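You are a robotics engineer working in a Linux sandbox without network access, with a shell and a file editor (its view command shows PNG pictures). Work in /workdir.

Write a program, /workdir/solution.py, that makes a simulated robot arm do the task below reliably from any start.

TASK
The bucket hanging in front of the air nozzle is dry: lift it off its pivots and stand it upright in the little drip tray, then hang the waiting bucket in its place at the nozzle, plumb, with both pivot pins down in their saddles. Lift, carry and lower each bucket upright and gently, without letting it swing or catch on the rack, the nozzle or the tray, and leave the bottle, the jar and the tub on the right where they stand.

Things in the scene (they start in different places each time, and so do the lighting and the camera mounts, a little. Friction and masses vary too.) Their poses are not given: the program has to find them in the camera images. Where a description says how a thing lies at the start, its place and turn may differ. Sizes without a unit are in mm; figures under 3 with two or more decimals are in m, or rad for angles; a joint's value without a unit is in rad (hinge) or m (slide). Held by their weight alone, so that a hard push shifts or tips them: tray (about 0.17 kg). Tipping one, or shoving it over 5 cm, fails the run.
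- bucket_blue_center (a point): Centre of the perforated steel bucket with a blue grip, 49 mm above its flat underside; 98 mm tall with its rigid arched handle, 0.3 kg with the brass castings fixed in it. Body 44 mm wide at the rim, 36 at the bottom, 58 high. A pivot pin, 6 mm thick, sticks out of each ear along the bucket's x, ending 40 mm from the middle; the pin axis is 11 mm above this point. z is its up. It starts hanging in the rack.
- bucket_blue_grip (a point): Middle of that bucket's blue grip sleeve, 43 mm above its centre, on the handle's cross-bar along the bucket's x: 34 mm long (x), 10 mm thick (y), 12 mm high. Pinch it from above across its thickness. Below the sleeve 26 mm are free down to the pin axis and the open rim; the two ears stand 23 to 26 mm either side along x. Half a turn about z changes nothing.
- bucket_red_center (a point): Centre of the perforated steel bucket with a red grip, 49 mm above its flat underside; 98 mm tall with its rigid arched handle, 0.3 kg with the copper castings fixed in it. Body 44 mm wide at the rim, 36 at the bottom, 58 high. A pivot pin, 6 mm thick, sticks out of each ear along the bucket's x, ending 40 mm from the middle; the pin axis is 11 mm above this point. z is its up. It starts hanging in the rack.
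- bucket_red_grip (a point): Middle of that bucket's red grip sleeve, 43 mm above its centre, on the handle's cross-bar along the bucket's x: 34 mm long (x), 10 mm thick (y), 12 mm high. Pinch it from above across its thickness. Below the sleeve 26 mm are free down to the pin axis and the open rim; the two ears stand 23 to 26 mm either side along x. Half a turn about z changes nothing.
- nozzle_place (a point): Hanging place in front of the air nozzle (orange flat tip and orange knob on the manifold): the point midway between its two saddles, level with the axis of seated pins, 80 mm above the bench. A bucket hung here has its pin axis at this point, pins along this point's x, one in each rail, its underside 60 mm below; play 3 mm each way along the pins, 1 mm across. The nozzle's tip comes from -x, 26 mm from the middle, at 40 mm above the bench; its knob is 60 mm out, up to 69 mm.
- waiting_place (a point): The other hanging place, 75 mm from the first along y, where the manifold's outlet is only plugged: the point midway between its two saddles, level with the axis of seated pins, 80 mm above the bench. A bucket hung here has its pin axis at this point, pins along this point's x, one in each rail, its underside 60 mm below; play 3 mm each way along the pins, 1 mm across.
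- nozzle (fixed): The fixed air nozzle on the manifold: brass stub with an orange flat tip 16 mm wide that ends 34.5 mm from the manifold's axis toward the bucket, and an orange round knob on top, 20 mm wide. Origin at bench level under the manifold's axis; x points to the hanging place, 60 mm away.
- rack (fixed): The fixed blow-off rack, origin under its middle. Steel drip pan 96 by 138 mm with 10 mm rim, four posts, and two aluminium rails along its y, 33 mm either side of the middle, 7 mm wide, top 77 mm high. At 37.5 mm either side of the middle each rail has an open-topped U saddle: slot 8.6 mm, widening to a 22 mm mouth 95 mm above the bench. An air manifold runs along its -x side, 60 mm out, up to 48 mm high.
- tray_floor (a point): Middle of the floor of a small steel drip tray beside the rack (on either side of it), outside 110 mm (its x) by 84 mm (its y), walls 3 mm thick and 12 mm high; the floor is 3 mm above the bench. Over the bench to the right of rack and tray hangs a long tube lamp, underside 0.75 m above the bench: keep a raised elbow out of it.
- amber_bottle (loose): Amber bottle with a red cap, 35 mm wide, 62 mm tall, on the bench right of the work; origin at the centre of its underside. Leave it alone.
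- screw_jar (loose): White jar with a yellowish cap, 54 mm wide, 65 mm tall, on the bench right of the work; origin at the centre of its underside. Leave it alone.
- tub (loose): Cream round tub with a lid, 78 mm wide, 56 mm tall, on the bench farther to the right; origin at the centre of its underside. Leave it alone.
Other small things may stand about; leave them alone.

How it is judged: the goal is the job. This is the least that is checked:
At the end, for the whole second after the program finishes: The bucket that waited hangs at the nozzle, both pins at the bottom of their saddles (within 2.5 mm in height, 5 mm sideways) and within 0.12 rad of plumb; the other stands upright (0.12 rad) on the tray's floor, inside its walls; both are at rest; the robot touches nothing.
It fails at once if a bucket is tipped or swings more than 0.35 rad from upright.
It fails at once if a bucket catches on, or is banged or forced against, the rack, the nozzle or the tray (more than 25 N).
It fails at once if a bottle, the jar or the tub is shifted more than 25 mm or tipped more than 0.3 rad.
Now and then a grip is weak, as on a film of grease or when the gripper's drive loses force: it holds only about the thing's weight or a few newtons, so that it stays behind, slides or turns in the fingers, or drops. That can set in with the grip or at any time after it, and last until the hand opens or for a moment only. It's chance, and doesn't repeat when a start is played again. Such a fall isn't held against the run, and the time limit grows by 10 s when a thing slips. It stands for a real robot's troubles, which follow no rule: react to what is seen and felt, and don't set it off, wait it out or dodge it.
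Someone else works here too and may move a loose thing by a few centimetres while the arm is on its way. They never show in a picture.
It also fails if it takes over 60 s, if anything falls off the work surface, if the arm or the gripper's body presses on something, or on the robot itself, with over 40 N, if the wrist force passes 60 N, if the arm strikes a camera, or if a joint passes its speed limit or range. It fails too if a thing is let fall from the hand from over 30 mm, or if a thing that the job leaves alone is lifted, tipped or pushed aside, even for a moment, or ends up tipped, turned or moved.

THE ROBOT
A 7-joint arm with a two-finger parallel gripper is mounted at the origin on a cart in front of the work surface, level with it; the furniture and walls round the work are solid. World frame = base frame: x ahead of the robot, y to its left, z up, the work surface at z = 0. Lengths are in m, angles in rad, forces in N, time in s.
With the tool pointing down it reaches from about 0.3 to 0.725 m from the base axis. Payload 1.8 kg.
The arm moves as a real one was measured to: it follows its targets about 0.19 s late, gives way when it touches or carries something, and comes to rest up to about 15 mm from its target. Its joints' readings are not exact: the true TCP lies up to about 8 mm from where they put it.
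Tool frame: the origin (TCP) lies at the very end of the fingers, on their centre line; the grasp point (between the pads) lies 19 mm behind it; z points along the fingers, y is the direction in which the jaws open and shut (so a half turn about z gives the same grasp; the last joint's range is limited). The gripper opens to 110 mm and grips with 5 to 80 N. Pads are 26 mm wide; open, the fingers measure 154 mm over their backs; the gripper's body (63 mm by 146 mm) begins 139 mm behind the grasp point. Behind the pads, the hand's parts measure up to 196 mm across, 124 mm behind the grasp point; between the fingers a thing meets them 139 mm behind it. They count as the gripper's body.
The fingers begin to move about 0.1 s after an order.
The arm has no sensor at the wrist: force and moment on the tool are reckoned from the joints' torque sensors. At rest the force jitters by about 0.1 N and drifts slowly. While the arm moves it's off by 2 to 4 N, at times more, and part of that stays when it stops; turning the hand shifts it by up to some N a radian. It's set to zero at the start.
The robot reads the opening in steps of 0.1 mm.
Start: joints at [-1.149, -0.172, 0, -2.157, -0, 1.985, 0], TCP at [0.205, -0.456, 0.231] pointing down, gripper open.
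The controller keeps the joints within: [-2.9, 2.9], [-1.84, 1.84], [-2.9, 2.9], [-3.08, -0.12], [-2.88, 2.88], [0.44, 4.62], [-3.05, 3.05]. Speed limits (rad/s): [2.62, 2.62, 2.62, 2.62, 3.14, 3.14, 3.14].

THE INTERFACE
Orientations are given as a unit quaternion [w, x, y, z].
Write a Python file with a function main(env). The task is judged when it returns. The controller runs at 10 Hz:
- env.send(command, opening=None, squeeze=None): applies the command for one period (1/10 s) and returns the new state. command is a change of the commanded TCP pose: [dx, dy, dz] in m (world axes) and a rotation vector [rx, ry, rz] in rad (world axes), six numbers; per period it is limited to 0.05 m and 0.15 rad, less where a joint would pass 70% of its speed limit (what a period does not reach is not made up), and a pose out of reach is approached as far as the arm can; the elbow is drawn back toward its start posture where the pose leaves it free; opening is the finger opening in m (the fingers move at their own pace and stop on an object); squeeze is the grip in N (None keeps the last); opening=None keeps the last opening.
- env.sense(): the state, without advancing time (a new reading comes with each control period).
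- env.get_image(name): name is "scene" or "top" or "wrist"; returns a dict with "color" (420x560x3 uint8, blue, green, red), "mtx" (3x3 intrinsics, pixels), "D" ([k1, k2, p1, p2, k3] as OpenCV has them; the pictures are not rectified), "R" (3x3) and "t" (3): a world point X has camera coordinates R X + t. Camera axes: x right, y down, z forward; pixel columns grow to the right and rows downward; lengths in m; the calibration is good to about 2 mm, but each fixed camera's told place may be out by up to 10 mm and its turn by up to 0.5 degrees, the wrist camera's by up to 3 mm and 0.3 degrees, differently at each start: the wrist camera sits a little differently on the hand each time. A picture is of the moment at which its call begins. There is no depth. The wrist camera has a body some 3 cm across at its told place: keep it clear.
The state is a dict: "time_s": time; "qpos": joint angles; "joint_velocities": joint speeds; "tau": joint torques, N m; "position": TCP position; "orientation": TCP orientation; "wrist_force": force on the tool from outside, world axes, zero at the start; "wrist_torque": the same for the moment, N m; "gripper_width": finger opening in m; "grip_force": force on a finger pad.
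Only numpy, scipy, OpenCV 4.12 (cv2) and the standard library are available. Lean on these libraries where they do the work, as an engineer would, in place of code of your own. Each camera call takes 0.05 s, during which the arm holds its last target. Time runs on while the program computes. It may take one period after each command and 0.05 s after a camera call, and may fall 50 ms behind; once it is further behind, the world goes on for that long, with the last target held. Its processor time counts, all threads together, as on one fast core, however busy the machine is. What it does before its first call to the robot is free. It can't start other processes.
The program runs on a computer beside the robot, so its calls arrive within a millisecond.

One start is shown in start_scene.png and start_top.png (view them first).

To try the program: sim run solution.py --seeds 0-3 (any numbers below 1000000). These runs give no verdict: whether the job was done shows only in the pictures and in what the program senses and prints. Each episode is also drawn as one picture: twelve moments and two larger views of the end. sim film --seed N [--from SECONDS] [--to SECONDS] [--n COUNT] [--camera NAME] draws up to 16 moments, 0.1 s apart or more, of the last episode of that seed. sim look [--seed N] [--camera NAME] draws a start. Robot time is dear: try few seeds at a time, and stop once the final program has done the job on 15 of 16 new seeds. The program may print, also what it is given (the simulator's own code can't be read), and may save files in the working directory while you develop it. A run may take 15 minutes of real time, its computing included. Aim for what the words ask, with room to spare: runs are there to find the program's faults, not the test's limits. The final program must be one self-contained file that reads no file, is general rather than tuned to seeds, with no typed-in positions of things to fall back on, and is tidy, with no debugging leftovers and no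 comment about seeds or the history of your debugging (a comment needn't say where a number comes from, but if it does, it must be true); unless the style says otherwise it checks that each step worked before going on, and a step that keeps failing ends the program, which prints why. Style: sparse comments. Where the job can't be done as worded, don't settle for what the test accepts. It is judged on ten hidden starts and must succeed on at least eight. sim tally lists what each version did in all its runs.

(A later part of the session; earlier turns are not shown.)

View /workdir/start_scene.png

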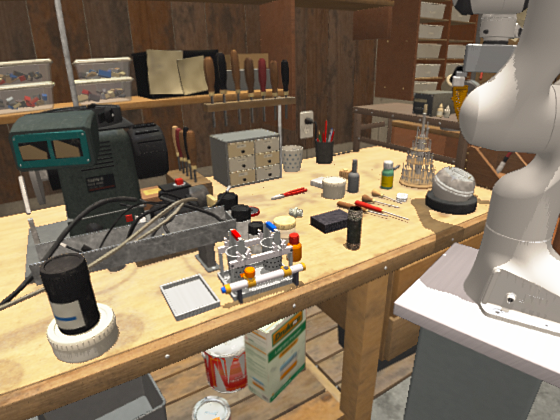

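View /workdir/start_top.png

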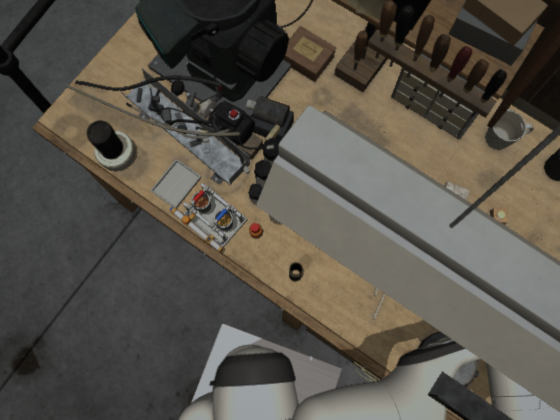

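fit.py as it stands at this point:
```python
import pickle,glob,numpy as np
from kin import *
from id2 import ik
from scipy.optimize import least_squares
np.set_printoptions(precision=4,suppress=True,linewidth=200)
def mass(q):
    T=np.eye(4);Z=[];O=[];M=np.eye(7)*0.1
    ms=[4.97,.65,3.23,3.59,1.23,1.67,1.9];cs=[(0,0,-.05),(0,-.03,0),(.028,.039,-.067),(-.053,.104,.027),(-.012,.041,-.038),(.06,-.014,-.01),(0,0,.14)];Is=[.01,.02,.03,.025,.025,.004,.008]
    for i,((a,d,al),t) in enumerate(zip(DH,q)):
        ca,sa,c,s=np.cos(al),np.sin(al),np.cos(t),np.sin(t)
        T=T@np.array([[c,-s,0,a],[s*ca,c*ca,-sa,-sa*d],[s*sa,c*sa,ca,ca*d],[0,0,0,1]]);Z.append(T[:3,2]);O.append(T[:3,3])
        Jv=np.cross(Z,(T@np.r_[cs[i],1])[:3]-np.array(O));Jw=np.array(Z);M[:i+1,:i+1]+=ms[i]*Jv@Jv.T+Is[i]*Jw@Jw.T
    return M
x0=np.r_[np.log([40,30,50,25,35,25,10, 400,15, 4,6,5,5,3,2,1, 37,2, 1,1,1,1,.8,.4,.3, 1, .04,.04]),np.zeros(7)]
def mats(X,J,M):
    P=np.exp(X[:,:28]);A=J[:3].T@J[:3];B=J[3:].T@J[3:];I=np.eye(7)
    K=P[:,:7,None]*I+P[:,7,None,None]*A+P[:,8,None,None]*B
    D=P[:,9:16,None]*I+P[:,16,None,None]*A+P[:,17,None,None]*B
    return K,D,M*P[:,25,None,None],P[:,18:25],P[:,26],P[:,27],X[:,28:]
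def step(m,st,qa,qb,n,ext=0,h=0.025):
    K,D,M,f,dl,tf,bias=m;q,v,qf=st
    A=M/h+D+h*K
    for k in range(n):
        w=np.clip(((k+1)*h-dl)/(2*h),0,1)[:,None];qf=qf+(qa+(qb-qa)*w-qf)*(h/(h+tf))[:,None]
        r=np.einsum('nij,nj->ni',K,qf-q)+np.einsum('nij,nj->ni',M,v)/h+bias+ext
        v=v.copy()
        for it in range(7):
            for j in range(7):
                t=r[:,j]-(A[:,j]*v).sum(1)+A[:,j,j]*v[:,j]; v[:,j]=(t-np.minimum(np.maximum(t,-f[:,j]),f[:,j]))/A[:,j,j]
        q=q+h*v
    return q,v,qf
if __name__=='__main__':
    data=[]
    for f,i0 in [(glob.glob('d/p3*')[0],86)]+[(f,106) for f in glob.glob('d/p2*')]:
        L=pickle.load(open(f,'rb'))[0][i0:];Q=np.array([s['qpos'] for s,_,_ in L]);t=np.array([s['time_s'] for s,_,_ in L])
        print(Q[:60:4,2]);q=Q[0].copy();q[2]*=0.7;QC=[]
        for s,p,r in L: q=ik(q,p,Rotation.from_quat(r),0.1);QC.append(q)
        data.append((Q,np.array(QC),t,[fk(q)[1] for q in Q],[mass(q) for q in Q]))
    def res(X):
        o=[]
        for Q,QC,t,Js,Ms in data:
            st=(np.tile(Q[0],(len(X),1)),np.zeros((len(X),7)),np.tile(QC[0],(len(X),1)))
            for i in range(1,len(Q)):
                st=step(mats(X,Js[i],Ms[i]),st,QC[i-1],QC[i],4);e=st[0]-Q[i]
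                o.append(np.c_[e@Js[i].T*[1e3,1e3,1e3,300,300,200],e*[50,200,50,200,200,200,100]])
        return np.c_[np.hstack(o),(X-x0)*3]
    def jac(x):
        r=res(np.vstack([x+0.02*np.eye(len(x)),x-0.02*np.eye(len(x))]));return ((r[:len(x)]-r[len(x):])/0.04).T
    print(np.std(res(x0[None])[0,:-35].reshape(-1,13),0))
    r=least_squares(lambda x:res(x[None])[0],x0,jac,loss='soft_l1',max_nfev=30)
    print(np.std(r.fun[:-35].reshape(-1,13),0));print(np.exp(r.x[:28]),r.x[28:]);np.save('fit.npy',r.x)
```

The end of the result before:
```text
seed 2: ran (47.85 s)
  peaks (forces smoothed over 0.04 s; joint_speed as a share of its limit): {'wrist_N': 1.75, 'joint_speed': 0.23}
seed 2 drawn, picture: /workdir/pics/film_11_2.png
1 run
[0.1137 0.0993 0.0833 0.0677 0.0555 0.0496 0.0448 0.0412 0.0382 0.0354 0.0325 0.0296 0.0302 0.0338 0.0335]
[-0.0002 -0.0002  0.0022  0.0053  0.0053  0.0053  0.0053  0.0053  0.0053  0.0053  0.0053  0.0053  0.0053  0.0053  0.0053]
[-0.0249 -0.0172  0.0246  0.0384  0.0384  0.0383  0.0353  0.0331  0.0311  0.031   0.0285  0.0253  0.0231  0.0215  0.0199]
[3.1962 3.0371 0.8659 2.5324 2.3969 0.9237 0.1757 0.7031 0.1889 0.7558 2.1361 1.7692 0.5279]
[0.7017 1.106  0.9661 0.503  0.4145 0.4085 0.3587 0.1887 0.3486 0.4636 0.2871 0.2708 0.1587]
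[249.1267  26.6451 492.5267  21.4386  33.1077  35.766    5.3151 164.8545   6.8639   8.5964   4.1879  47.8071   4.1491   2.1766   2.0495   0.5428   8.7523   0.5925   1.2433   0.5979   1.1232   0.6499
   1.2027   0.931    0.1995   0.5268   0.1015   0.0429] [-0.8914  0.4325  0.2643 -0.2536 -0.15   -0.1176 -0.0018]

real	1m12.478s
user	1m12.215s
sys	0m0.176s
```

```bash
cd /workdir; sed -i "s/\[0\],86)/[0],128)/; s/q\[2\]\*=0.7;/q[0]+=q[2];q[2]=0;/; s/e\*\[50,200,50/e*[20,200,20/; s/(X-x0)\*3/(X-x0)*6/; s/Rotation.from_quat(r),0.1)/Rotation.from_quat(r),KN)/; s/np.save('fit.npy'/np.save('fit%s.npy'%KN/; s/^    data=\[\]/    import sys;KN=float(sys.argv[1]);data=[]/" fit.py; for k in 0.05 0.1 0.2; do (OMP_NUM_THREADS=1 python3 fit.py $k | tail -4 > o$k) & done; wait; tail o0.*
```

```text
==> o0.05 <==
[3.1258 3.0799 0.8622 2.5511 2.1864 0.9252 0.1538 0.725  0.1485 0.7781 1.9926 1.7619 0.4866]
[0.7209 1.0388 1.0096 0.4493 0.4667 0.3993 0.0992 0.1954 0.092  0.4577 0.2704 0.2421 0.1247]
[278.2762  31.3034 375.4513  26.1267  22.0064  38.4089   7.4654 189.5087   8.4274   9.1074   4.9711  22.8676   4.8832   1.6357   2.2148   0.7476  11.651    0.8131   1.3488   0.7098   1.0561   0.7667
   1.0308   1.0127   0.2672   0.6391   0.1014   0.0414] [-0.5304  0.4935 -0.4603 -0.2903 -0.1056 -0.1251 -0.0019]

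==> o0.1 <==
[3.0568 3.1173 0.862  2.5421 2.1913 0.8865 0.0886 0.7252 0.09   0.7783 2.0211 1.7631 0.5122]
[0.7469 1.1742 1.0018 0.4905 0.5002 0.4328 0.1359 0.1952 0.1285 0.4593 0.3256 0.2259 0.152 ]
[221.9292  29.6273 429.8039  25.7393  15.0831  37.7236   7.5442 186.6321   8.6571  10.5054   4.7279  29.2872   4.8203   0.965    2.2628   0.7447  11.5921   0.7424   1.1579   0.6782   1.1826   0.7548
   0.8799   0.99     0.2739   0.6119   0.1004   0.0408] [-0.7329  0.4808 -0.0858 -0.2857 -0.0874 -0.1227 -0.0028]

==> o0.2 <==
[2.9949 3.1149 0.8616 2.5347 2.2054 0.8638 0.119  0.7256 0.1225 0.7783 2.05   1.7636 0.5547]
[0.7986 1.3787 1.0646 0.5726 0.5112 0.4599 0.2079 0.2119 0.1948 0.4592 0.4024 0.2003 0.1768]
[123.6281  26.5792 464.112   26.8561  23.742   35.7738   9.3776 183.7857  11.0688   4.4204   4.2468  14.8145   4.9419   2.3527   2.1641   0.8846  11.1243   0.8219   0.6809   0.6446   2.4023   0.7605
   1.1003   0.956    0.35     0.5757   0.1011   0.0415] [-0.5602  0.4711 -0.0214 -0.2866 -0.118  -0.124  -0.006 ]
```

```bash
cd /workdir; cat > tune.py <<'E'
import numpy as np,sys
from fit import *
xf=np.load('fit0.05.npy');rng=np.random.default_rng(0)
KQ=np.array([270,31,370,26,22,38,7.5]);KX=np.array([190]*3+[8.5]*3);FR=np.array([1.3,.71,1.05,.77,1.0,1.0,.27])
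def traj(yaw,sg):
    X=np.array([np.cos(yaw),np.sin(yaw),0]);Y=sg*np.array([-X[1],X[0],0]);Z=np.eye(3)[2];p=np.zeros(3);P=[];W=[];L=[]
    for d,T,w,l in [(0*X,1,0,0),(.04*X+.04*Y-.03*Z,1.2,.1,0),(0*X,.5,.3,0),(-.04*Z,1.5,.5,0),(0*X,1.2,1,0),(.03*Z,1.6,1,1),(.06*Z,1.2,.3,1),(.1*Y,1.6,.1,1),(-.1*Z,2.5,.2,1),(0*X,.6,.3,0),(.06*Z,1,.2,0),(-.17*Y,1.6,.05,0),(0*X,.5,.3,0),(-.04*Z,1.5,.5,0),(0*X,1.2,1,0),(.04*Z,2,1,1),(.075*Y,2.5,.7,1),(0*X,1,1,1),(-.04*Z,3,1,1)]:
        n=int(T*10)
        for i in range(1,n+1): u=i/n;P.append(np.r_[p+d*u*u*(3-2*u),0,0,0]);W.append(w);L.append(l)
        p=p+d
    return np.array(P+[P[-1]]*8),W,L
names='lead kp ki kd g a c kpr kir wr load'.split()
def run(C,NP=6,seed=0,show=False):
    r=np.random.default_rng(seed);cost=0;n=len(C);C=np.repeat(C,NP,0);c={k:C[:,i:i+1] for i,k in enumerate(names)}
    for q0,sg in (([.59,.05,0,-2.3,0,2.35,.97],1),([.8,.35,0,-1.8,0,2.15,1],-1)):
        q0=np.array(q0);J=fk(q0)[1];Ji=np.linalg.pinv(J);C_=J@np.linalg.inv(np.diag(KQ)+J.T*KX@J)
        X=np.tile(xf+r.normal(size=(NP,35))*np.r_[[.15]*28,[.08]*6,.02],(n,1));m=mats(X,J,mass(q0));P,W,L=traj(-.3,sg)
        z=np.zeros((len(X),7));st=(z,z,z);qa=z;s=z;I=z[:,:6];E=[]
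        for i,w in enumerate(W):
            x=st[0]@J.T;e=P[i]-x;ev=(P[i+1]-P[max(i-1,0)])*5-st[1]@J.T
            g=lambda a,b:np.c_[a,a,a,b,b,b]
            s=np.clip(s+c['a']*1000*(Ji@(P[i+3]-P[i+2]))+c['c']*100*(e*g(1+0*c['wr'],c['wr']))@Ji.T,-1,1)
            I=I+g(c['ki'],c['kir'])*np.clip(e,-np.r_[[.004]*3,[.03]*3],np.r_[[.004]*3,[.03]*3])
            cmd=P[i+2]+(c['lead']-2)*(P[i+3]-P[i+2])+g(c['kp'],c['kpr'])*e+c['kd']*ev+I+(c['g']*FR*s+c['load']*L[i]*3*J[2])@C_.T
            qb=cmd@Ji.T;st=step(m,st,qa,qb,4,ext=-3*J[2]*np.mean(L[max(i-4,0):max(i-1,1)]));cost=cost+0*w;qa=qb
            e=P[i+1]-st[0]@J.T;E.append(e);cost=cost+w*w*((e*[1e3,1e3,400,50,50,50])**2).sum(1)/len(W)
        if show:
            E=np.array(E)[np.array(W)==1];print('rms',np.sqrt((E**2).mean((0,1)))*1e3,'max',abs(E).max((0,1))*1e3)
    return cost.reshape(n,NP).mean(1)
mode=sys.argv[1]
mu=np.log([3,.5,.2,.03,.7,1,.5,.3,.1,.5,.8]);sd=np.r_[.15,[.7]*10];mk=np.ones(11)
if mode=='pi': mk[4]=0;mk[10]=0
if mode=='noload': mk[10]=0
if mode=='nod': mk[3]=0
for it in range(22):
    C=mu+sd*rng.normal(size=(60,11));f=run(np.exp(C)*mk,seed=it);el=C[np.argsort(f)[:12]];sd=.5*sd+.5*np.sqrt(((el-mu)**2).mean(0));mu=el.mean(0)
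print(mode,dict(zip(names,(np.exp(mu)*mk).round(3).tolist())));print(run(np.exp(mu)[None]*mk,30,99,True))
E
for m in pi full noload nod; do (OMP_NUM_THREADS=1 python3 tune.py $m > t_$m 2>&1) & done; wait; cat t_*
```

```text
full {'lead': 3.335, 'kp': 0.507, 'ki': 0.361, 'kd': 0.073, 'g': 0.782, 'a': 18.232, 'c': 1.826, 'kpr': 0.715, 'kir': 0.146, 'wr': 0.44, 'load': 0.722}
rms [0.5349 0.3621 1.1306 1.4052 2.2619 0.6873] max [ 3.3424  2.2698  5.8329  8.1702 12.4186  3.829 ]
rms [0.4366 0.4333 1.2672 1.4476 1.4753 0.4309] max [ 2.7447  2.5673  6.7925 10.1811  9.9493  5.5923]
[0.5964]
nod {'lead': 3.418, 'kp': 0.406, 'ki': 0.251, 'kd': 0.0, 'g': 0.814, 'a': 0.245, 'c': 0.672, 'kpr': 0.609, 'kir': 0.105, 'wr': 0.252, 'load': 0.769}
rms [0.562  0.3862 1.1394 1.7368 2.5136 0.7853] max [ 4.1398  2.717   7.5541 10.2586 15.7432  4.7265]
rms [0.4491 0.4572 1.2867 1.625  1.6655 0.4195] max [ 3.0112  3.1372  7.2294 12.8217 12.5104  1.9299]
[0.7601]
noload {'lead': 3.479, 'kp': 0.532, 'ki': 0.486, 'kd': 0.08, 'g': 0.856, 'a': 0.265, 'c': 0.992, 'kpr': 0.529, 'kir': 0.353, 'wr': 0.142, 'load': 0.0}
rms [0.5757 0.4197 1.2828 1.4832 1.8394 1.2468] max [4.1563 2.7486 6.775  6.6498 9.0877 6.9858]
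rms [0.4446 0.4532 1.5169 1.4828 1.4326 0.4268] max [2.8251 2.9668 8.513  7.9512 8.1132 2.1124]
[0.7623]
pi {'lead': 3.919, 'kp': 0.47, 'ki': 0.685, 'kd': 0.105, 'g': 0.0, 'a': 1.072, 'c': 0.859, 'kpr': 0.436, 'kir': 0.56, 'wr': 2.525, 'load': 0.0}
rms [0.8002 0.5586 2.066  1.6997 2.1847 0.8499] max [ 3.682   2.4756 10.5384  7.4775 10.5286  4.273 ]
rms [0.5095 0.5606 2.2612 1.4973 1.494  0.6532] max [ 3.1983  3.4452 11.2961  8.3844  7.7441  2.5869]
[1.4933]
```

```bash
cd /workdir; cat > vis.py <<'E'
"""Move the dry bucket from the nozzle to the drip tray, then hang the waiting one in its place."""
import itertools
from dataclasses import dataclass

import cv2
import numpy as np
from scipy.optimize import least_squares
from scipy.spatial.transform import Rotation

UP = np.array([0.0, 0.0, 1.0])
SPACING = 0.075
KNOB_OUT, KNOB_Z = 0.060, 0.064
GRIP_HEIGHT = 0.092  # middle of the sleeve above the bucket's underside
HANG_Z = 0.112       # middle of a hanging bucket's sleeve above the bench
TRAY_HALF, TRAY_FLOOR, TRAY_WALL = (0.055, 0.042), 0.003, 0.012
TIP_HALF_WIDTH = 0.013


class Failure(Exception):
    """The job cannot go on."""


def axes(yaw):
    c, s = np.cos(yaw), np.sin(yaw)
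    return np.array([[c, s, 0.0], [-s, c, 0.0], UP])


def box(xs, ys, zs):
    return np.array(list(itertools.product(xs, ys, zs)))


def circle(n):
    a = np.arange(n) * 2 * np.pi / n
    return np.c_[np.cos(a), np.sin(a)]


DIRECTIONS = circle(24)
SLEEVE = np.array([(x, y + r * c, z + r * s)
                   for x, r in ((-0.017, 0.002), (-0.015, 0.004), (0.015, 0.004), (0.017, 0.002))
                   for y in (-0.001, 0.001) for z in (-0.002, 0.002) for c, s in circle(12)])
KNOB = np.array([(0.01 * c, 0.01 * s, z) for c, s in circle(32) for z in (-0.003, 0.003)])


# ---------------------------------------------------------------- vision

class View:
    """A calibrated picture; shift corrects the camera's told place."""

    def __init__(self, image, shift=0.0):
        self.bgr, self.K, self.D, self.R = (np.asarray(image[k]) for k in ("color", "mtx", "D", "R"))
        self.eye = -self.R.T @ image["t"] + shift

    def project(self, points):
        c = (points - self.eye) @ self.R.T
        x = c[..., :2] / c[..., 2:]
        x = x * (1 + self.D[0] * np.minimum((x * x).sum(-1, keepdims=True), 3.0))
        return x * np.diag(self.K)[:2] + self.K[:2, 2]

    def rays(self, pixels):
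        x = cv2.undistortPoints(np.array(pixels, float).reshape(-1, 1, 2), self.K, self.D)[:, 0]
        return np.c_[x, np.ones(len(x))] @ self.R

    def at_height(self, pixels, z):
        d = self.rays(pixels)
        return self.eye + d * (z - self.eye[2]) / d[:, 2:]

    def blobs(self, colour, z):
        n, _, stats, centres = cv2.connectedComponentsWithStats(colour_mask(self.bgr, colour))
        return [self.at_height(centres[i], z)[0] for i in range(1, n) if stats[i, 4] >= 12]

    def outlines(self, colour, near, radius, zoom=3):
        """Sub-pixel outlines of the patches of a colour around a world point."""
        centre = self.project(near)
        reach = radius * self.K[0, 0] / np.linalg.norm(near - self.eye)
        (u0, v0), (u1, v1) = np.clip([centre - reach, centre + reach], 0, self.bgr.shape[1::-1]).astype(int)
        if u1 <= u0 or v1 <= v0:
            return []
        patch = cv2.resize(self.bgr[v0:v1, u0:u1], None, fx=zoom, fy=zoom)
        kernel = cv2.getStructuringElement(cv2.MORPH_ELLIPSE, (3 * zoom, 3 * zoom))
        mask = cv2.morphologyEx(colour_mask(patch, colour), cv2.MORPH_OPEN, kernel)
        contours, _ = cv2.findContours(mask, cv2.RETR_EXTERNAL, cv2.CHAIN_APPROX_SIMPLE)
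        return [(c[:, 0] + 0.5) / zoom - 0.5 + (u0, v0) for c in contours]

    def patch(self, colour, near, radius, size):
        """Outline, centre and heading of the patch most like size = (long, short), or None."""
        best, found = 0.55, None
        for outline in self.outlines(colour, near, radius):
            centre, (a, b), angle = cv2.minAreaRect(self.at_height(outline, near[2])[:, :2].astype(np.float32))
            cost = 2 * abs(max(a, b) / size[0] - 1) + 0.7 * abs(min(a, b) / size[1] - 1)
            if cost < best:
                best, found = cost, (outline, np.r_[centre, near[2]], np.radians(angle + 90 * (b > a)))
        return found

    def sleeve(self, colour, near, radius=0.045):
        return self.patch(colour, near, radius, (0.035, 0.011))

    def misfit(self, outline, model):
        """Pixel gaps all round between an outline and a convex model's silhouette."""
        gap = (self.project(model) @ DIRECTIONS.T).max(0) - (outline @ DIRECTIONS.T).max(0)
        return gap - 0.8 * gap.mean()  # thresholding grows or shrinks an outline evenly


def colour_mask(bgr, colour):
    hsv = cv2.cvtColor(bgr, cv2.COLOR_BGR2HSV)
    hues, saturation = {"red": ([(0, 3), (170, 180)], 125), "blue": ([(100, 124)], 105),
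                        "orange": ([(6, 17)], 180), "finger": ([(10, 26)], 185)}[colour]
    return np.bitwise_or.reduce([cv2.inRange(hsv, (a, saturation, 30), (b, 255, 255)) for a, b in hues])


def camera_shift(view, state):
    """Correction of the wrist camera's place, in tool axes, from where it sees the open fingertips."""
    tool = Rotation.from_quat(state["orientation"], scalar_first=True)
    x, y = np.meshgrid(np.arange(-0.004, 0.022, 0.0002), np.arange(-0.008, 0.012, 0.0002), indexing="ij")
    half = state["gripper_width"] / 2
    rows, gaps = [], []
    for side in (-1, 1):
        def world(px, py):
            return state["position"] + np.stack([px, side * (half + py), 0 * px], -1) @ tool.as_matrix().T
        patch = cv2.remap(view.bgr, view.project(world(x, y)).astype(np.float32), None, cv2.INTER_LINEAR)
        mask = cv2.morphologyEx(colour_mask(patch, "finger"), cv2.MORPH_OPEN, np.ones((5, 5))) > 0
        inner = int(np.median(mask[20:50].argmax(1)))
        if not 0 < inner < 80:
            raise Failure("the fingertips cannot be made out in the wrist picture")
        columns = np.arange(inner + 6, inner + 20)
        front = np.polyval(np.polyfit(columns, mask[:, columns].argmin(0), 1), inner)
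        ray = view.rays(view.project(world(x[0, 0] + 0.0002 * front, y[0, inner] - 0.0003)))[0]
        across = np.eye(3) - np.outer(ray, ray) / (ray @ ray)
        rows.append(across)
        gaps.append(across @ (world(TIP_HALF_WIDTH, 0.0) - view.eye))
    shift = np.linalg.lstsq(np.vstack(rows), np.hstack(gaps), rcond=None)[0]
    return tool.inv().apply(shift)


@dataclass
class Rack:
    seat: np.ndarray  # middle of the sleeve of a bucket hanging at the nozzle
    yaw: float
    side: float       # sign of the waiting place along the rack's y
    dry: str
    wet: str

    @property
    def waiting(self):
        return self.seat + self.side * SPACING * axes(self.yaw)[1]

    @property
    def origin(self):
        return (self.seat + self.waiting) / 2 - HANG_Z * UP

    @property
    def knob(self):
        return self.seat + np.array([-KNOB_OUT, 0, KNOB_Z - HANG_Z]) @ axes(self.yaw)


def find_rack(view):
    """The red and blue sleeve and orange knob that lie as they do on the rack, or None."""
    knobs = view.blobs("orange", KNOB_Z)
    knobs = [k for k in knobs if view.patch("orange", k, 0.018, (0.021, 0.019))]
    best, rack = 0.016, None
    for red, blue, knob in itertools.product(view.blobs("red", HANG_Z), view.blobs("blue", HANG_Z), knobs):
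        gap = abs(np.linalg.norm(red - blue) - SPACING)
        if gap > best:
            continue
        for (seat, other, names), side in itertools.product(
                ((red, blue, ("red", "blue")), (blue, red, ("blue", "red"))), (-1, 1)):
            y = side * (other - seat)
            guess = Rack(seat, np.arctan2(-y[0], y[1]), side, *names)
            cost = gap + np.linalg.norm(guess.knob - knob)
            if cost < best:
                best, rack = cost, guess
    return rack


def refine_rack(views, rack):
    """Fit the rack to the outlines of both sleeves and the knob, or None if they don't agree."""
    seen = []
    for view in views:
        parts = (view.sleeve(rack.dry, rack.seat, 0.06), view.sleeve(rack.wet, rack.waiting, 0.06),
                 view.patch("orange", rack.knob, 0.045, (0.021, 0.020)))
        seen += [(view, i, part[0]) for i, part in enumerate(parts) if part]
    if not {0, 1} <= {i for _, i, _ in seen}:
        return None

    def posed(p):
        return Rack(p[:3], p[3], rack.side, rack.dry, rack.wet)

    def residuals(p):
        r, sleeve = posed(p), SLEEVE @ axes(p[3])
        models = (sleeve + r.seat, sleeve + r.waiting, KNOB + r.knob)
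        return np.hstack([view.misfit(outline, models[i]) * (1, 1, 0.4)[i] for view, i, outline in seen])

    fit = least_squares(residuals, np.r_[rack.seat, rack.yaw], loss="soft_l1", x_scale=[1, 1, 1, 20], max_nfev=40)
    return posed(fit.x) if np.median(abs(fit.fun)) < 1.5 else None


def find_sleeve(views, colour, near, yaw, radius=0.045):
    """Middle and heading of a sleeve, or None. With one view its height is taken as near's."""
    seen = [(view, view.sleeve(colour, near, radius)) for view in views]
    if not all(part for _, part in seen):
        return None
    _, centre, heading = seen[-1][1]
    heading = yaw + (heading - yaw + np.pi / 2) % np.pi - np.pi / 2
    hold = 1e4 if len(views) == 1 else 0.0

    def residuals(p):
        model = SLEEVE @ axes(p[3]) + p[:3]
        return np.hstack([view.misfit(part[0], model) for view, part in seen] + [hold * (p[2] - near[2])])

    fit = least_squares(residuals, np.r_[centre, heading], loss="soft_l1", x_scale=[1, 1, 1, 50], max_nfev=25)
    return (fit.x[:3], fit.x[3]) if np.median(abs(fit.fun)) < 1.5 else None


def tray_template(yaw, x, y):
    """Rewards steel just inside the tray's outline and wood just outside it."""
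    c, s = np.cos(yaw), np.sin(yaw)
    out = np.maximum(abs(c * x + s * y) - TRAY_HALF[0], abs(c * y - s * x) - TRAY_HALF[1])
    template = np.where(abs(out) < 0.009, np.clip(-out / 0.002, -1, 1), 0.15 * (out < 0))
    return (template / np.where(template > 0, template[template > 0].sum(), -template[template < 0].sum()) / 2)


def find_tray(view, rack, hidden=(), near=None, reach=0.07):
    """Middle of the tray's floor, or None. hidden lists point sets whose hulls block the view."""
    cell, pad = 0.002, 40
    frame = axes(rack.yaw)
    x, y = cell * np.mgrid[-45 - pad:46 + pad, -115 - pad:116 + pad]
    points = rack.origin + np.stack([x, y, 0 * x + 0.75 * TRAY_WALL], -1) @ frame
    pixels = view.project(points).astype(np.float32)
    clear = np.ones(view.bgr.shape[:2], np.uint8)
    body = np.vstack([box((-0.048, 0.048), (-0.069, 0.069), (0, 0.01)), box((-0.037, 0.037), (-0.066, 0.066), (0.08,))])
    for solid in (rack.origin + body @ frame, *hidden):
        cv2.fillConvexPoly(clear, cv2.convexHull(view.project(solid).astype(np.int32)), 0)
    clear = cv2.remap(clear, pixels, None, cv2.INTER_NEAREST)
    if not clear.any():
        return None
    bgr = cv2.remap(view.bgr, pixels, None, cv2.INTER_LINEAR).astype(np.float32) + 3
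    warmth = np.log(bgr[..., 2] / bgr[..., 0])
    cold, warm = np.percentile(warmth[clear > 0], (12, 82))
    steel = (np.clip(((cold + warm) / 2 - warmth) * 4 / max(warm - cold, 0.1), -1, 1) * clear).astype(np.float32)
    points, y = points[pad:-pad, pad:-pad], y[pad:-pad, pad:-pad]
    allowed = abs(y) > 0.1
    if near is not None:
        allowed &= np.linalg.norm((points - near)[..., :2], axis=-1) < reach
    best, found = 0.3, None
    for yaw in np.arange(-0.63, 0.64, 0.09):
        template = tray_template(yaw, *(cell * np.mgrid[-pad:pad + 1, -pad:pad + 1])).astype(np.float32)
        _, score, _, (j, i) = cv2.minMaxLoc(cv2.matchTemplate(steel, template, cv2.TM_CCORR) * allowed)
        if score > best:
            best, found = score, np.r_[points[i, j, :2], rack.origin[2] + TRAY_FLOOR]
            DBG.update(tray=(round(score, 2), round(yaw, 2)), steel=steel)  #DBG
    return found
DBG = {}  #DBG
E
cat > tv.py <<'E'
from vis import *
import glob,pickle,time
np.set_printoptions(precision=4,suppress=True,linewidth=200)
for f in sorted(glob.glob('d/start*')):
    s,ims=pickle.load(open(f,'rb'));v=View(ims['top']);t=time.process_time();r=find_rack(v);t1=time.process_time()
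    print(camera_shift(View(ims['wrist']),s)*1e3,r.seat,r.dry,find_tray(v,r),DBG['tray'],round(t1-t,3),round(time.process_time()-t1,3)); r=find_rack(View(ims['scene']));print('     scene',r and (r.seat,r.dry))
o=[]
for f in sorted(glob.glob('d/p[23]*')):
    log,ims,top=pickle.load(open(f,'rb'));sh=camera_shift(View(ims[0][1]),ims[0][0]);r0=find_rack(View(top));print(f,r0)
    V=[View(i,Rotation.from_quat(s['orientation'],scalar_first=True).apply(sh)) for s,i in ims]
    t=time.process_time();R=refine_rack(V[2:5],r0);print(R,time.process_time()-t)
    for v in V[2:12]:
        r=refine_rack([v],r0);a=find_sleeve([v],R.dry,R.seat,R.yaw);b=find_sleeve([v],R.wet,R.waiting,R.yaw);k=v.patch('orange',R.knob,.03,(.021,.02));A=axes(R.yaw)
        print(r and np.r_[A@(r.seat-R.seat),r.yaw-R.yaw].round(4)*1e3,a and np.r_[A@(a[0]-R.seat),a[1]-R.yaw].round(4)*1e3,b and np.r_[A@(b[0]-R.waiting),b[1]-R.yaw].round(4)*1e3,k and (A@(k[1]-R.knob)).round(4)*1e3,find_tray(v,R),DBG['tray'])
E
python3 tv.py
```

```text
[ 0.0514 -0.0385  2.009 ] [0.4393 0.438  0.112 ] blue [0.395  0.2619 0.003 ] (0.91, np.float64(-0.09)) 0.014 0.023
     scene None
Traceback (most recent call last):
  File "/workdir/tv.py", line 6, in <module>
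    print(camera_shift(View(ims['wrist']),s)*1e3,r.seat,r.dry,find_tray(v,r),DBG['tray'],round(t1-t,3),round(time.process_time()-t1,3)); r=find_rack(View(ims['scene']));print('     scene',r and (r.seat,r.dry))
                                                 ^^^^^^
AttributeError: 'NoneType' object has no attribute 'seat'
```

```bash
cd /workdir; cat > t2.py <<'E'
from vis import *
import glob,pickle,base
np.set_printoptions(precision=4,suppress=True,linewidth=200)
o=[]
for f in sorted(glob.glob('d/start*')):
    s,ims=pickle.load(open(f,'rb'));v=View(ims['top']);e,n,r,b,yaw,*_=base.coarse(ims['top']);u,w=v.project((r+b)/2).astype(int)
    p=v.bgr[w-35:w+45,u-40:u+40];m=np.dstack([colour_mask(p,c) for c in('blue','orange','red')])
    k=(r if n=='red' else b)+np.array([-.06,0,-.05])@axes(yaw);H=cv2.cvtColor(v.bgr,cv2.COLOR_BGR2HSV)
    print([H[tuple(v.project(q).round().astype(int)[::-1])] for q in (r,b,k,np.array([.36,.1,0]))],camera_shift(View(ims['wrist']),s)*1e3)
    W=ims['wrist']['color'];a=np.hstack([W[200:280,200:240],W[200:280,372:412]])
    o.append(np.vstack([p,m,a,np.dstack([colour_mask(a,'finger')]*3)]))
cv2.imwrite('m.png',cv2.resize(np.hstack(o),None,fx=2.8,fy=2.8))
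E
python3 t2.py
```

View /workdir/m.png

```text
[array([  1, 194, 163], dtype=uint8), array([109, 171, 125], dtype=uint8), array([ 10, 191, 211], dtype=uint8), array([ 17,  97, 145], dtype=uint8)] [ 0.0514 -0.0385  2.009 ]
[array([  1, 175, 143], dtype=uint8), array([111, 157, 135], dtype=uint8), array([ 18, 164, 146], dtype=uint8), array([ 17,  94, 139], dtype=uint8)] [ 0.279  -0.6873  3.57  ]
[array([  1, 196, 152], dtype=uint8), array([109, 169, 134], dtype=uint8), array([ 13, 184, 190], dtype=uint8), array([ 17, 103, 141], dtype=uint8)] [ 2.3124 -0.3017  1.2084]
[array([  1, 195, 154], dtype=uint8), array([109, 175, 157], dtype=uint8), array([ 16, 180, 167], dtype=uint8), array([ 17, 105, 167], dtype=uint8)] [-1.9616 -0.91    0.0198]
[array([  1, 197, 167], dtype=uint8), array([109, 184, 126], dtype=uint8), array([ 11, 186, 218], dtype=uint8), array([ 18,  98, 141], dtype=uint8)] [ 1.7493 -0.5178  1.2527]
[array([  1, 193, 151], dtype=uint8), array([110, 187, 134], dtype=uint8), array([ 16, 182, 153], dtype=uint8), array([ 17,  99, 136], dtype=uint8)] [0.2822 0.8845 2.4041]
[array([  1, 190, 166], dtype=uint8), array([108, 182, 157], dtype=uint8), array([ 17, 176, 170], dtype=uint8), array([ 17, 102, 170], dtype=uint8)] [ 5.5231  3.4044 22.5285]
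[array([  1, 203, 153], dtype=uint8), array([108, 182, 129], dtype=uint8), array([ 11, 194, 185], dtype=uint8), array([ 17, 109, 140], dtype=uint8)] [1.4667 2.0328 1.5766]
```

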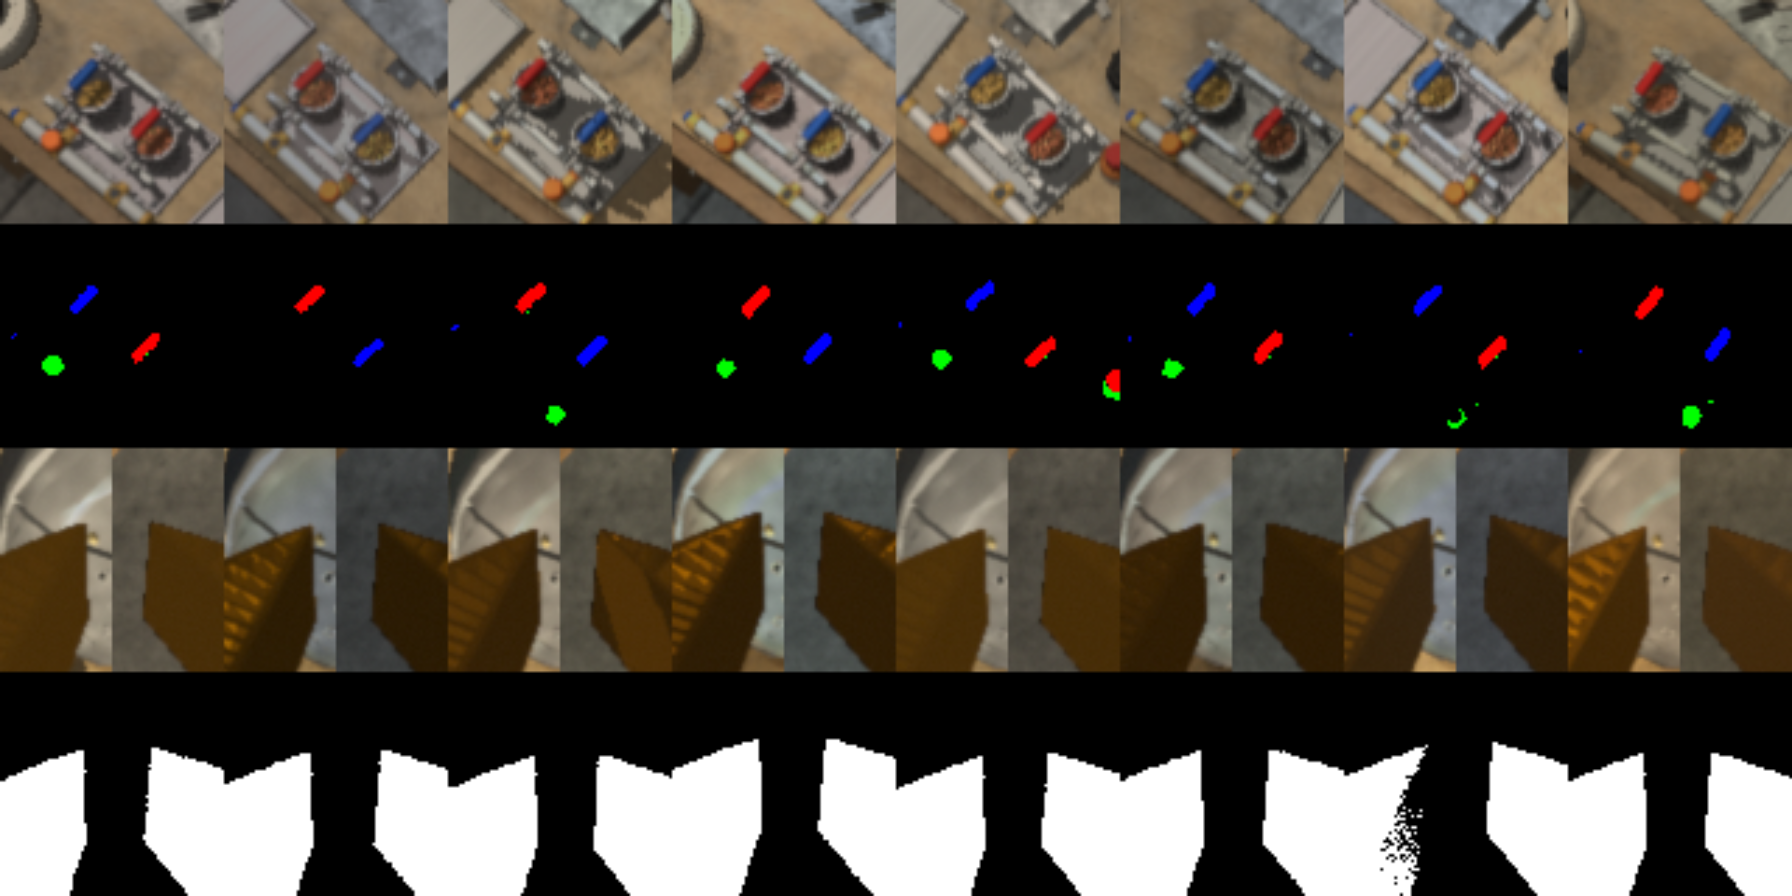

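```bash
cd /workdir; python3 - <<'E'
s=open('vis.py').read()
a=s.index('def camera_shift');b=s.index('@dataclass')
s=s[:a]+'''def camera_shift(view, state):
    """Correction of the wrist camera's place, in tool axes, from where it sees the open fingertips."""
    cell = 0.0002
    tool = Rotation.from_quat(state["orientation"], scalar_first=True).as_matrix()
    x, y = np.mgrid[-0.004:0.022:cell, -0.008:0.012:cell]
    rows, gaps = [], []
    for side in (-1, 1):
        def world(px, py):
            return state["position"] + np.stack([px, side * (state["gripper_width"] / 2 + py), 0 * px], -1) @ tool.T
        patch = cv2.remap(view.bgr, view.project(world(x, y)).astype(np.float32), None, cv2.INTER_LINEAR)
        patch = cv2.GaussianBlur(patch, None, 2)
        mask = cv2.morphologyEx(colour_mask(patch, "finger"), cv2.MORPH_OPEN, np.ones((5, 5))) > 0
        inner = int(np.median(mask[10:50].argmax(1)))
        if not 8 < inner < 72:
            return None
        slope = np.linalg.norm(np.gradient(patch[10:50].mean(0), axis=0), axis=1)
        inner += slope[inner - 7:inner + 8].argmax() - 7
        columns = np.arange(inner + 7, inner + 20)
        front = np.median(mask[:, columns].argmin(0) + TIP_SLOPE * (columns - inner))
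        ray = view.rays(view.project(world(x[0, 0] + cell * front, y[0, inner])))[0]
        rows.append(np.eye(3) - np.outer(ray, ray) / (ray @ ray))
        gaps.append(rows[-1] @ (world(TIP_HALF_WIDTH, 0.0) - view.eye))
    shift = np.linalg.lstsq(np.vstack(rows), np.hstack(gaps), rcond=None)[0]
    return shift @ tool if np.linalg.norm(shift) < 0.007 else None


'''+s[b:]
s=s.replace('TIP_HALF_WIDTH = 0.013','TIP_HALF_WIDTH, TIP_SLOPE = 0.0122, 0.4').replace('[(10, 26)], 185','[(8, 28)], 150').replace('[(6, 17)], 180','[(5, 16)], 175')
a=s.index('def find_rack');b=s.index('def refine_rack')
s=s[:a]+'''def find_rack(view):
    """The rack, from two sleeves hanging side by side and the knob before one of them, or None."""
    sleeves = [[part for blob in view.blobs(colour, HANG_Z) if (part := view.sleeve(colour, blob, 0.028))]
               for colour in ("red", "blue")]
    best, pair = 0.015, None
    for (_, red, a), (_, blue, b) in itertools.product(*sleeves):
        d = red - blue
        cost = abs(np.linalg.norm(d) - SPACING) + 0.3 * (abs(axes(a)[0] @ d) + abs(axes(b)[0] @ d))
        if cost < best:
            best, pair = cost, {"red": red, "blue": blue}
    if pair is None:
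        return None
    guesses = []
    for (dry, wet), side in itertools.product(itertools.permutations(pair), (-1, 1)):
        y = side * (pair[wet] - pair[dry])
        guesses.append(Rack(pair[dry], np.arctan2(-y[0], y[1]), side, dry, wet))

    def orangeness(rack):
        pixels = view.project(rack.knob + box(*[np.linspace(-0.005, 0.005, 5)] * 2, (0.004,)))
        b, g, r = cv2.remap(view.bgr, pixels[None].astype(np.float32), None, cv2.INTER_LINEAR)[0].T + 5.0
        return np.mean((1 - b / r) * (g > 1.2 * b))

    return max(guesses, key=orangeness)


'''+s[b:]
s=s.replace("(3 * zoom, 3 * zoom))","(2 * zoom + 1,) * 2)")
open('vis.py','w').write(s)
E
sed -i 's/; r=find_rack(View(ims\[.scene.*$//' tv.py; python3 tv.py
```

```text
[-0.8833 -0.1507  0.8431] [0.4394 0.438  0.112 ] blue [0.3958 0.2618 0.003 ] (0.91, np.float64(-0.09)) 0.013 0.031
[-0.514  -1.07    1.6277] [0.4091 0.2886 0.112 ] blue [0.4623 0.4663 0.003 ] (0.81, np.float64(-0.0)) 0.009 0.027
[ 1.27   -0.7508 -0.3713] [0.4018 0.2521 0.112 ] blue [0.4554 0.4321 0.003 ] (0.79, np.float64(-0.0)) 0.008 0.026
[-2.8139 -1.103  -1.9789] [0.4445 0.4437 0.112 ] red [0.4087 0.2835 0.003 ] (0.9, np.float64(-0.09)) 0.008 0.022
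[ 0.8629 -0.8247  0.0572] [0.4287 0.3038 0.112 ] blue [0.4552 0.4184 0.003 ] (0.78, np.float64(0.18)) 0.006 0.02
[-0.4112  0.5097  0.4516] [0.4301 0.3848 0.112 ] blue [0.3883 0.2139 0.003 ] (0.89, np.float64(0.09)) 0.006 0.021
[-1.0641 -0.3152 -3.174 ] [0.3927 0.2324 0.112 ] red [0.4371 0.4009 0.003 ] (0.78, np.float64(-0.0)) 0.006 0.021
[0.3113 1.9834 0.0294] [0.4258 0.3746 0.112 ] blue [0.3982 0.2897 0.003 ] (0.91, np.float64(-0.09)) 0.006 0.021
d/p2_6840.pkl Rack(seat=array([0.4287, 0.3039, 0.112 ]), yaw=np.float64(-0.36278289876977554), side=-1, dry='blue', wet='red')
Rack(seat=array([0.4245, 0.3011, 0.1126]), yaw=np.float64(-0.3605353568902977), side=-1, dry='blue', wet='red') 0.029855065000000014
[ 0.5 -0.3  1.9  0.3] [ 0.2 -0.1 -0.  14.6] [ 0.3 -0.7 -0.  -7.3] [1.2 0.  0. ] [0.4525 0.4151 0.0036] (0.8, np.float64(0.18))
[-0.4  0.2  1.6  2.3] [-0.8  0.4 -0.  13.3] [-0.4 -0.2 -0.  -8.5] [ 0.3 -0.2  0. ] [0.4514 0.4176 0.0036] (0.79, np.float64(0.18))
[ 0.4  0.5  0.6 -1.2] [  0.2   0.2  -0.  -14. ] [ 0.3  0.  -0.   9.4] [0.9 1.6 0. ] [0.4514 0.4176 0.0036] (0.86, np.float64(0.18))
[-0.7  0.2  1.2  1.7] [-0.9  0.8 -0.  -5.8] [-0.8  0.3 -0.  18.1] [-0.1 -0.3  0. ] [0.4521 0.4195 0.0036] (0.69, np.float64(0.18))
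[ 0.   0.2  2.3 11. ] [-1.   0.1 -0.  -3.6] [ 0.3 -0.8 -0.  24.6] [0.5 0.2 0. ] [0.4514 0.4176 0.0036] (0.81, np.float64(0.18))
[  0.5  -1.6  -3.3 -26.3] [  2.5  -1.4  -0.  139.4] [-0.6 -0.5 -0.  -6.9] None [0.4514 0.4176 0.0036] (0.8, np.float64(0.09))
None None [-0.6 -0.4 -0.  -3.7] None [0.4514 0.4176 0.0036] (0.82, np.float64(0.18))
[ 0.   0.3  2.  36.1] [ -1.1   0.1  -0.  -11.3] [ 2.9 -0.7 -0.  14.2] [0.7 0.3 0. ] [0.4514 0.4176 0.0036] (0.73, np.float64(0.18))
None [ -1.3  -0.1  -0.  -21.6] None [-0.3  0.3  0. ] [0.4533 0.4169 0.0036] (0.56, np.float64(0.09))
None [ -1.   -0.1  -0.  -12.7] None [0.4 0.2 0. ] [0.4514 0.4176 0.0036] (0.67, np.float64(0.09))
d/p2_91686.pkl Rack(seat=array([0.4258, 0.3747, 0.112 ]), yaw=np.float64(-0.17755475259276784), side=1, dry='blue', wet='red')
Rack(seat=array([0.4378, 0.3613, 0.116 ]), yaw=np.float64(-0.1730301211159632), side=1, dry='blue', wet='red') 0.04271088000000001
[ 0.5 -0.4 -0.6  0.2] [  0.5  -0.5  -0.  -15.5] [  0.4  -0.3  -0.  -11. ] [2.  0.3 0. ] [0.4124 0.2739 0.007 ] (0.8, np.float64(-0.09))
[-0.3  0.2 -0.5  0.8] [ -0.3   0.   -0.  -12.8] [-0.4  0.3 -0.   1.5] [1.7 2.  0. ] [0.412  0.2719 0.007 ] (0.78, np.float64(-0.09))
[ 0.   0.9  1.9 -1.4] [-0.1 -0.3  0.  -0.4] [-0.1  0.3 -0.  -8.2] None [0.412  0.2719 0.007 ] (0.62, np.float64(-0.09))
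[-1.   0.5 -4.   1.2] [-0.8 -0.  -0.   6.3] [-0.7 -1.1 -0.  -3.2] [0.9 0.  0. ] [0.4104 0.2742 0.007 ] (0.93, np.float64(-0.09))
[-0.9  0.  -1.9  1.8] [ -0.7   0.   -0.  -10. ] [-0.6 -0.3 -0.  12.8] [2.1 0.1 0. ] [0.4124 0.2739 0.007 ] (0.7, np.float64(-0.09))
[ 0.3 -0.5  0.4 14.2] [-0.5 -0.5 -0.  34.6] [-0.6 -0.3 -0.  17.4] [ 21.5 -20.9   0. ] [0.4124 0.2739 0.007 ] (0.8, np.float64(-0.09))
None None [-0.6 -0.3 -0.  13.1] None [0.4124 0.2739 0.007 ] (0.84, np.float64(-0.09))
[-1.  -0.  -1.9  0.4] [ -0.7  -0.   -0.  -13.6] [-0.5 -0.2 -0.  14.1] [ 1.9 -0.1  0. ] [0.4124 0.2739 0.007 ] (0.68, np.float64(-0.09))
None [-0.9 -0.1 -0.  -7.7] None [ 2.1 -0.3  0. ] [0.4124 0.2739 0.007 ] (0.53, np.float64(-0.09))
[-0.8 -0.  -1.3 -8.8] [ -0.7  -0.   -0.  -13.3] [  0.3  -0.   -0.  -15.4] [1.8 0.  0. ] [0.4124 0.2739 0.007 ] (0.58, np.float64(-0.09))
d/p3_61759.pkl Rack(seat=array([0.4019, 0.2522, 0.112 ]), yaw=np.float64(-0.342520350604909), side=1, dry='blue', wet='red')
Rack(seat=array([0.3959, 0.2453, 0.1144]), yaw=np.float64(-0.3453954291581238), side=1, dry='blue', wet='red') 0.03663539199999999
[ 0.5 -0.8  0.2 -1.7] [  0.4  -1.   -0.  -13.5] [ 0.5 -0.6 -0.  15.8] [1.3 0.2 0. ] [0.4518 0.4245 0.0054] (0.92, np.float64(-0.0))
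[-0.1  0.2  0.2  0.1] [ -0.2  -0.   -0.  -12.3] [-0.3  0.3 -0.  15.4] [1.  1.2 0. ] [0.4518 0.4245 0.0054] (0.9, np.float64(-0.0))
[-0.2  0.2 -0.3  1.6] [ -0.2   0.1  -0.  -17.6] [-0.4  0.3 -0.  -3.2] [1.3 1.3 0. ] [0.4518 0.4245 0.0054] (0.89, np.float64(-0.0))
[-0.2  0.1 -0.4 -2.9] [ -0.1  -0.1  -0.  -13.9] [-0.1  0.2 -0.  -1. ] [1.5 5.  0. ] [0.4518 0.4245 0.0054] (0.9, np.float64(-0.0))
[-0.3  0.5  0.2 -0.1] [ -0.4   0.2  -0.  -18.7] [-0.4  0.6 -0.  16.5] [0.6 1.3 0. ] [0.4525 0.4264 0.0054] (0.89, np.float64(-0.0))
[-0.1  0.1 -0.3 -2. ] [-0.2 -0.  -0.  -8.2] [ 0.   0.2 -0.  13.6] [1.2 0.9 0. ] [0.4518 0.4245 0.0054] (0.88, np.float64(-0.0))
[-0.1  0.2  0.5 -0.6] [ -0.1   0.   -0.  -28. ] [ -0.2   0.3  -0.  -10.2] None [0.4518 0.4245 0.0054] (0.92, np.float64(-0.0))
[-0.5  0.1 -1.1 -1.6] [ -0.1   0.1  -0.  -26.3] [-0.4  0.2 -0.  -6.7] [1.5 6.  0. ] [0.4518 0.4245 0.0054] (0.92, np.float64(-0.0))
[-0.3  0.3 -0.8  1.4] [ -0.2   0.2  -0.  -10.4] [-0.4  0.4 -0.  14.6] [2.4 2.7 0. ] [0.4518 0.4245 0.0054] (0.9, np.float64(-0.0))
[-0.3  0.3 -0.4  2.6] [ -0.3   0.2  -0.  -12.6] [-0.5  0.4 -0.  14.7] [1.5 1.8 0. ] [0.4525 0.4264 0.0054] (0.89, np.float64(-0.0))
```

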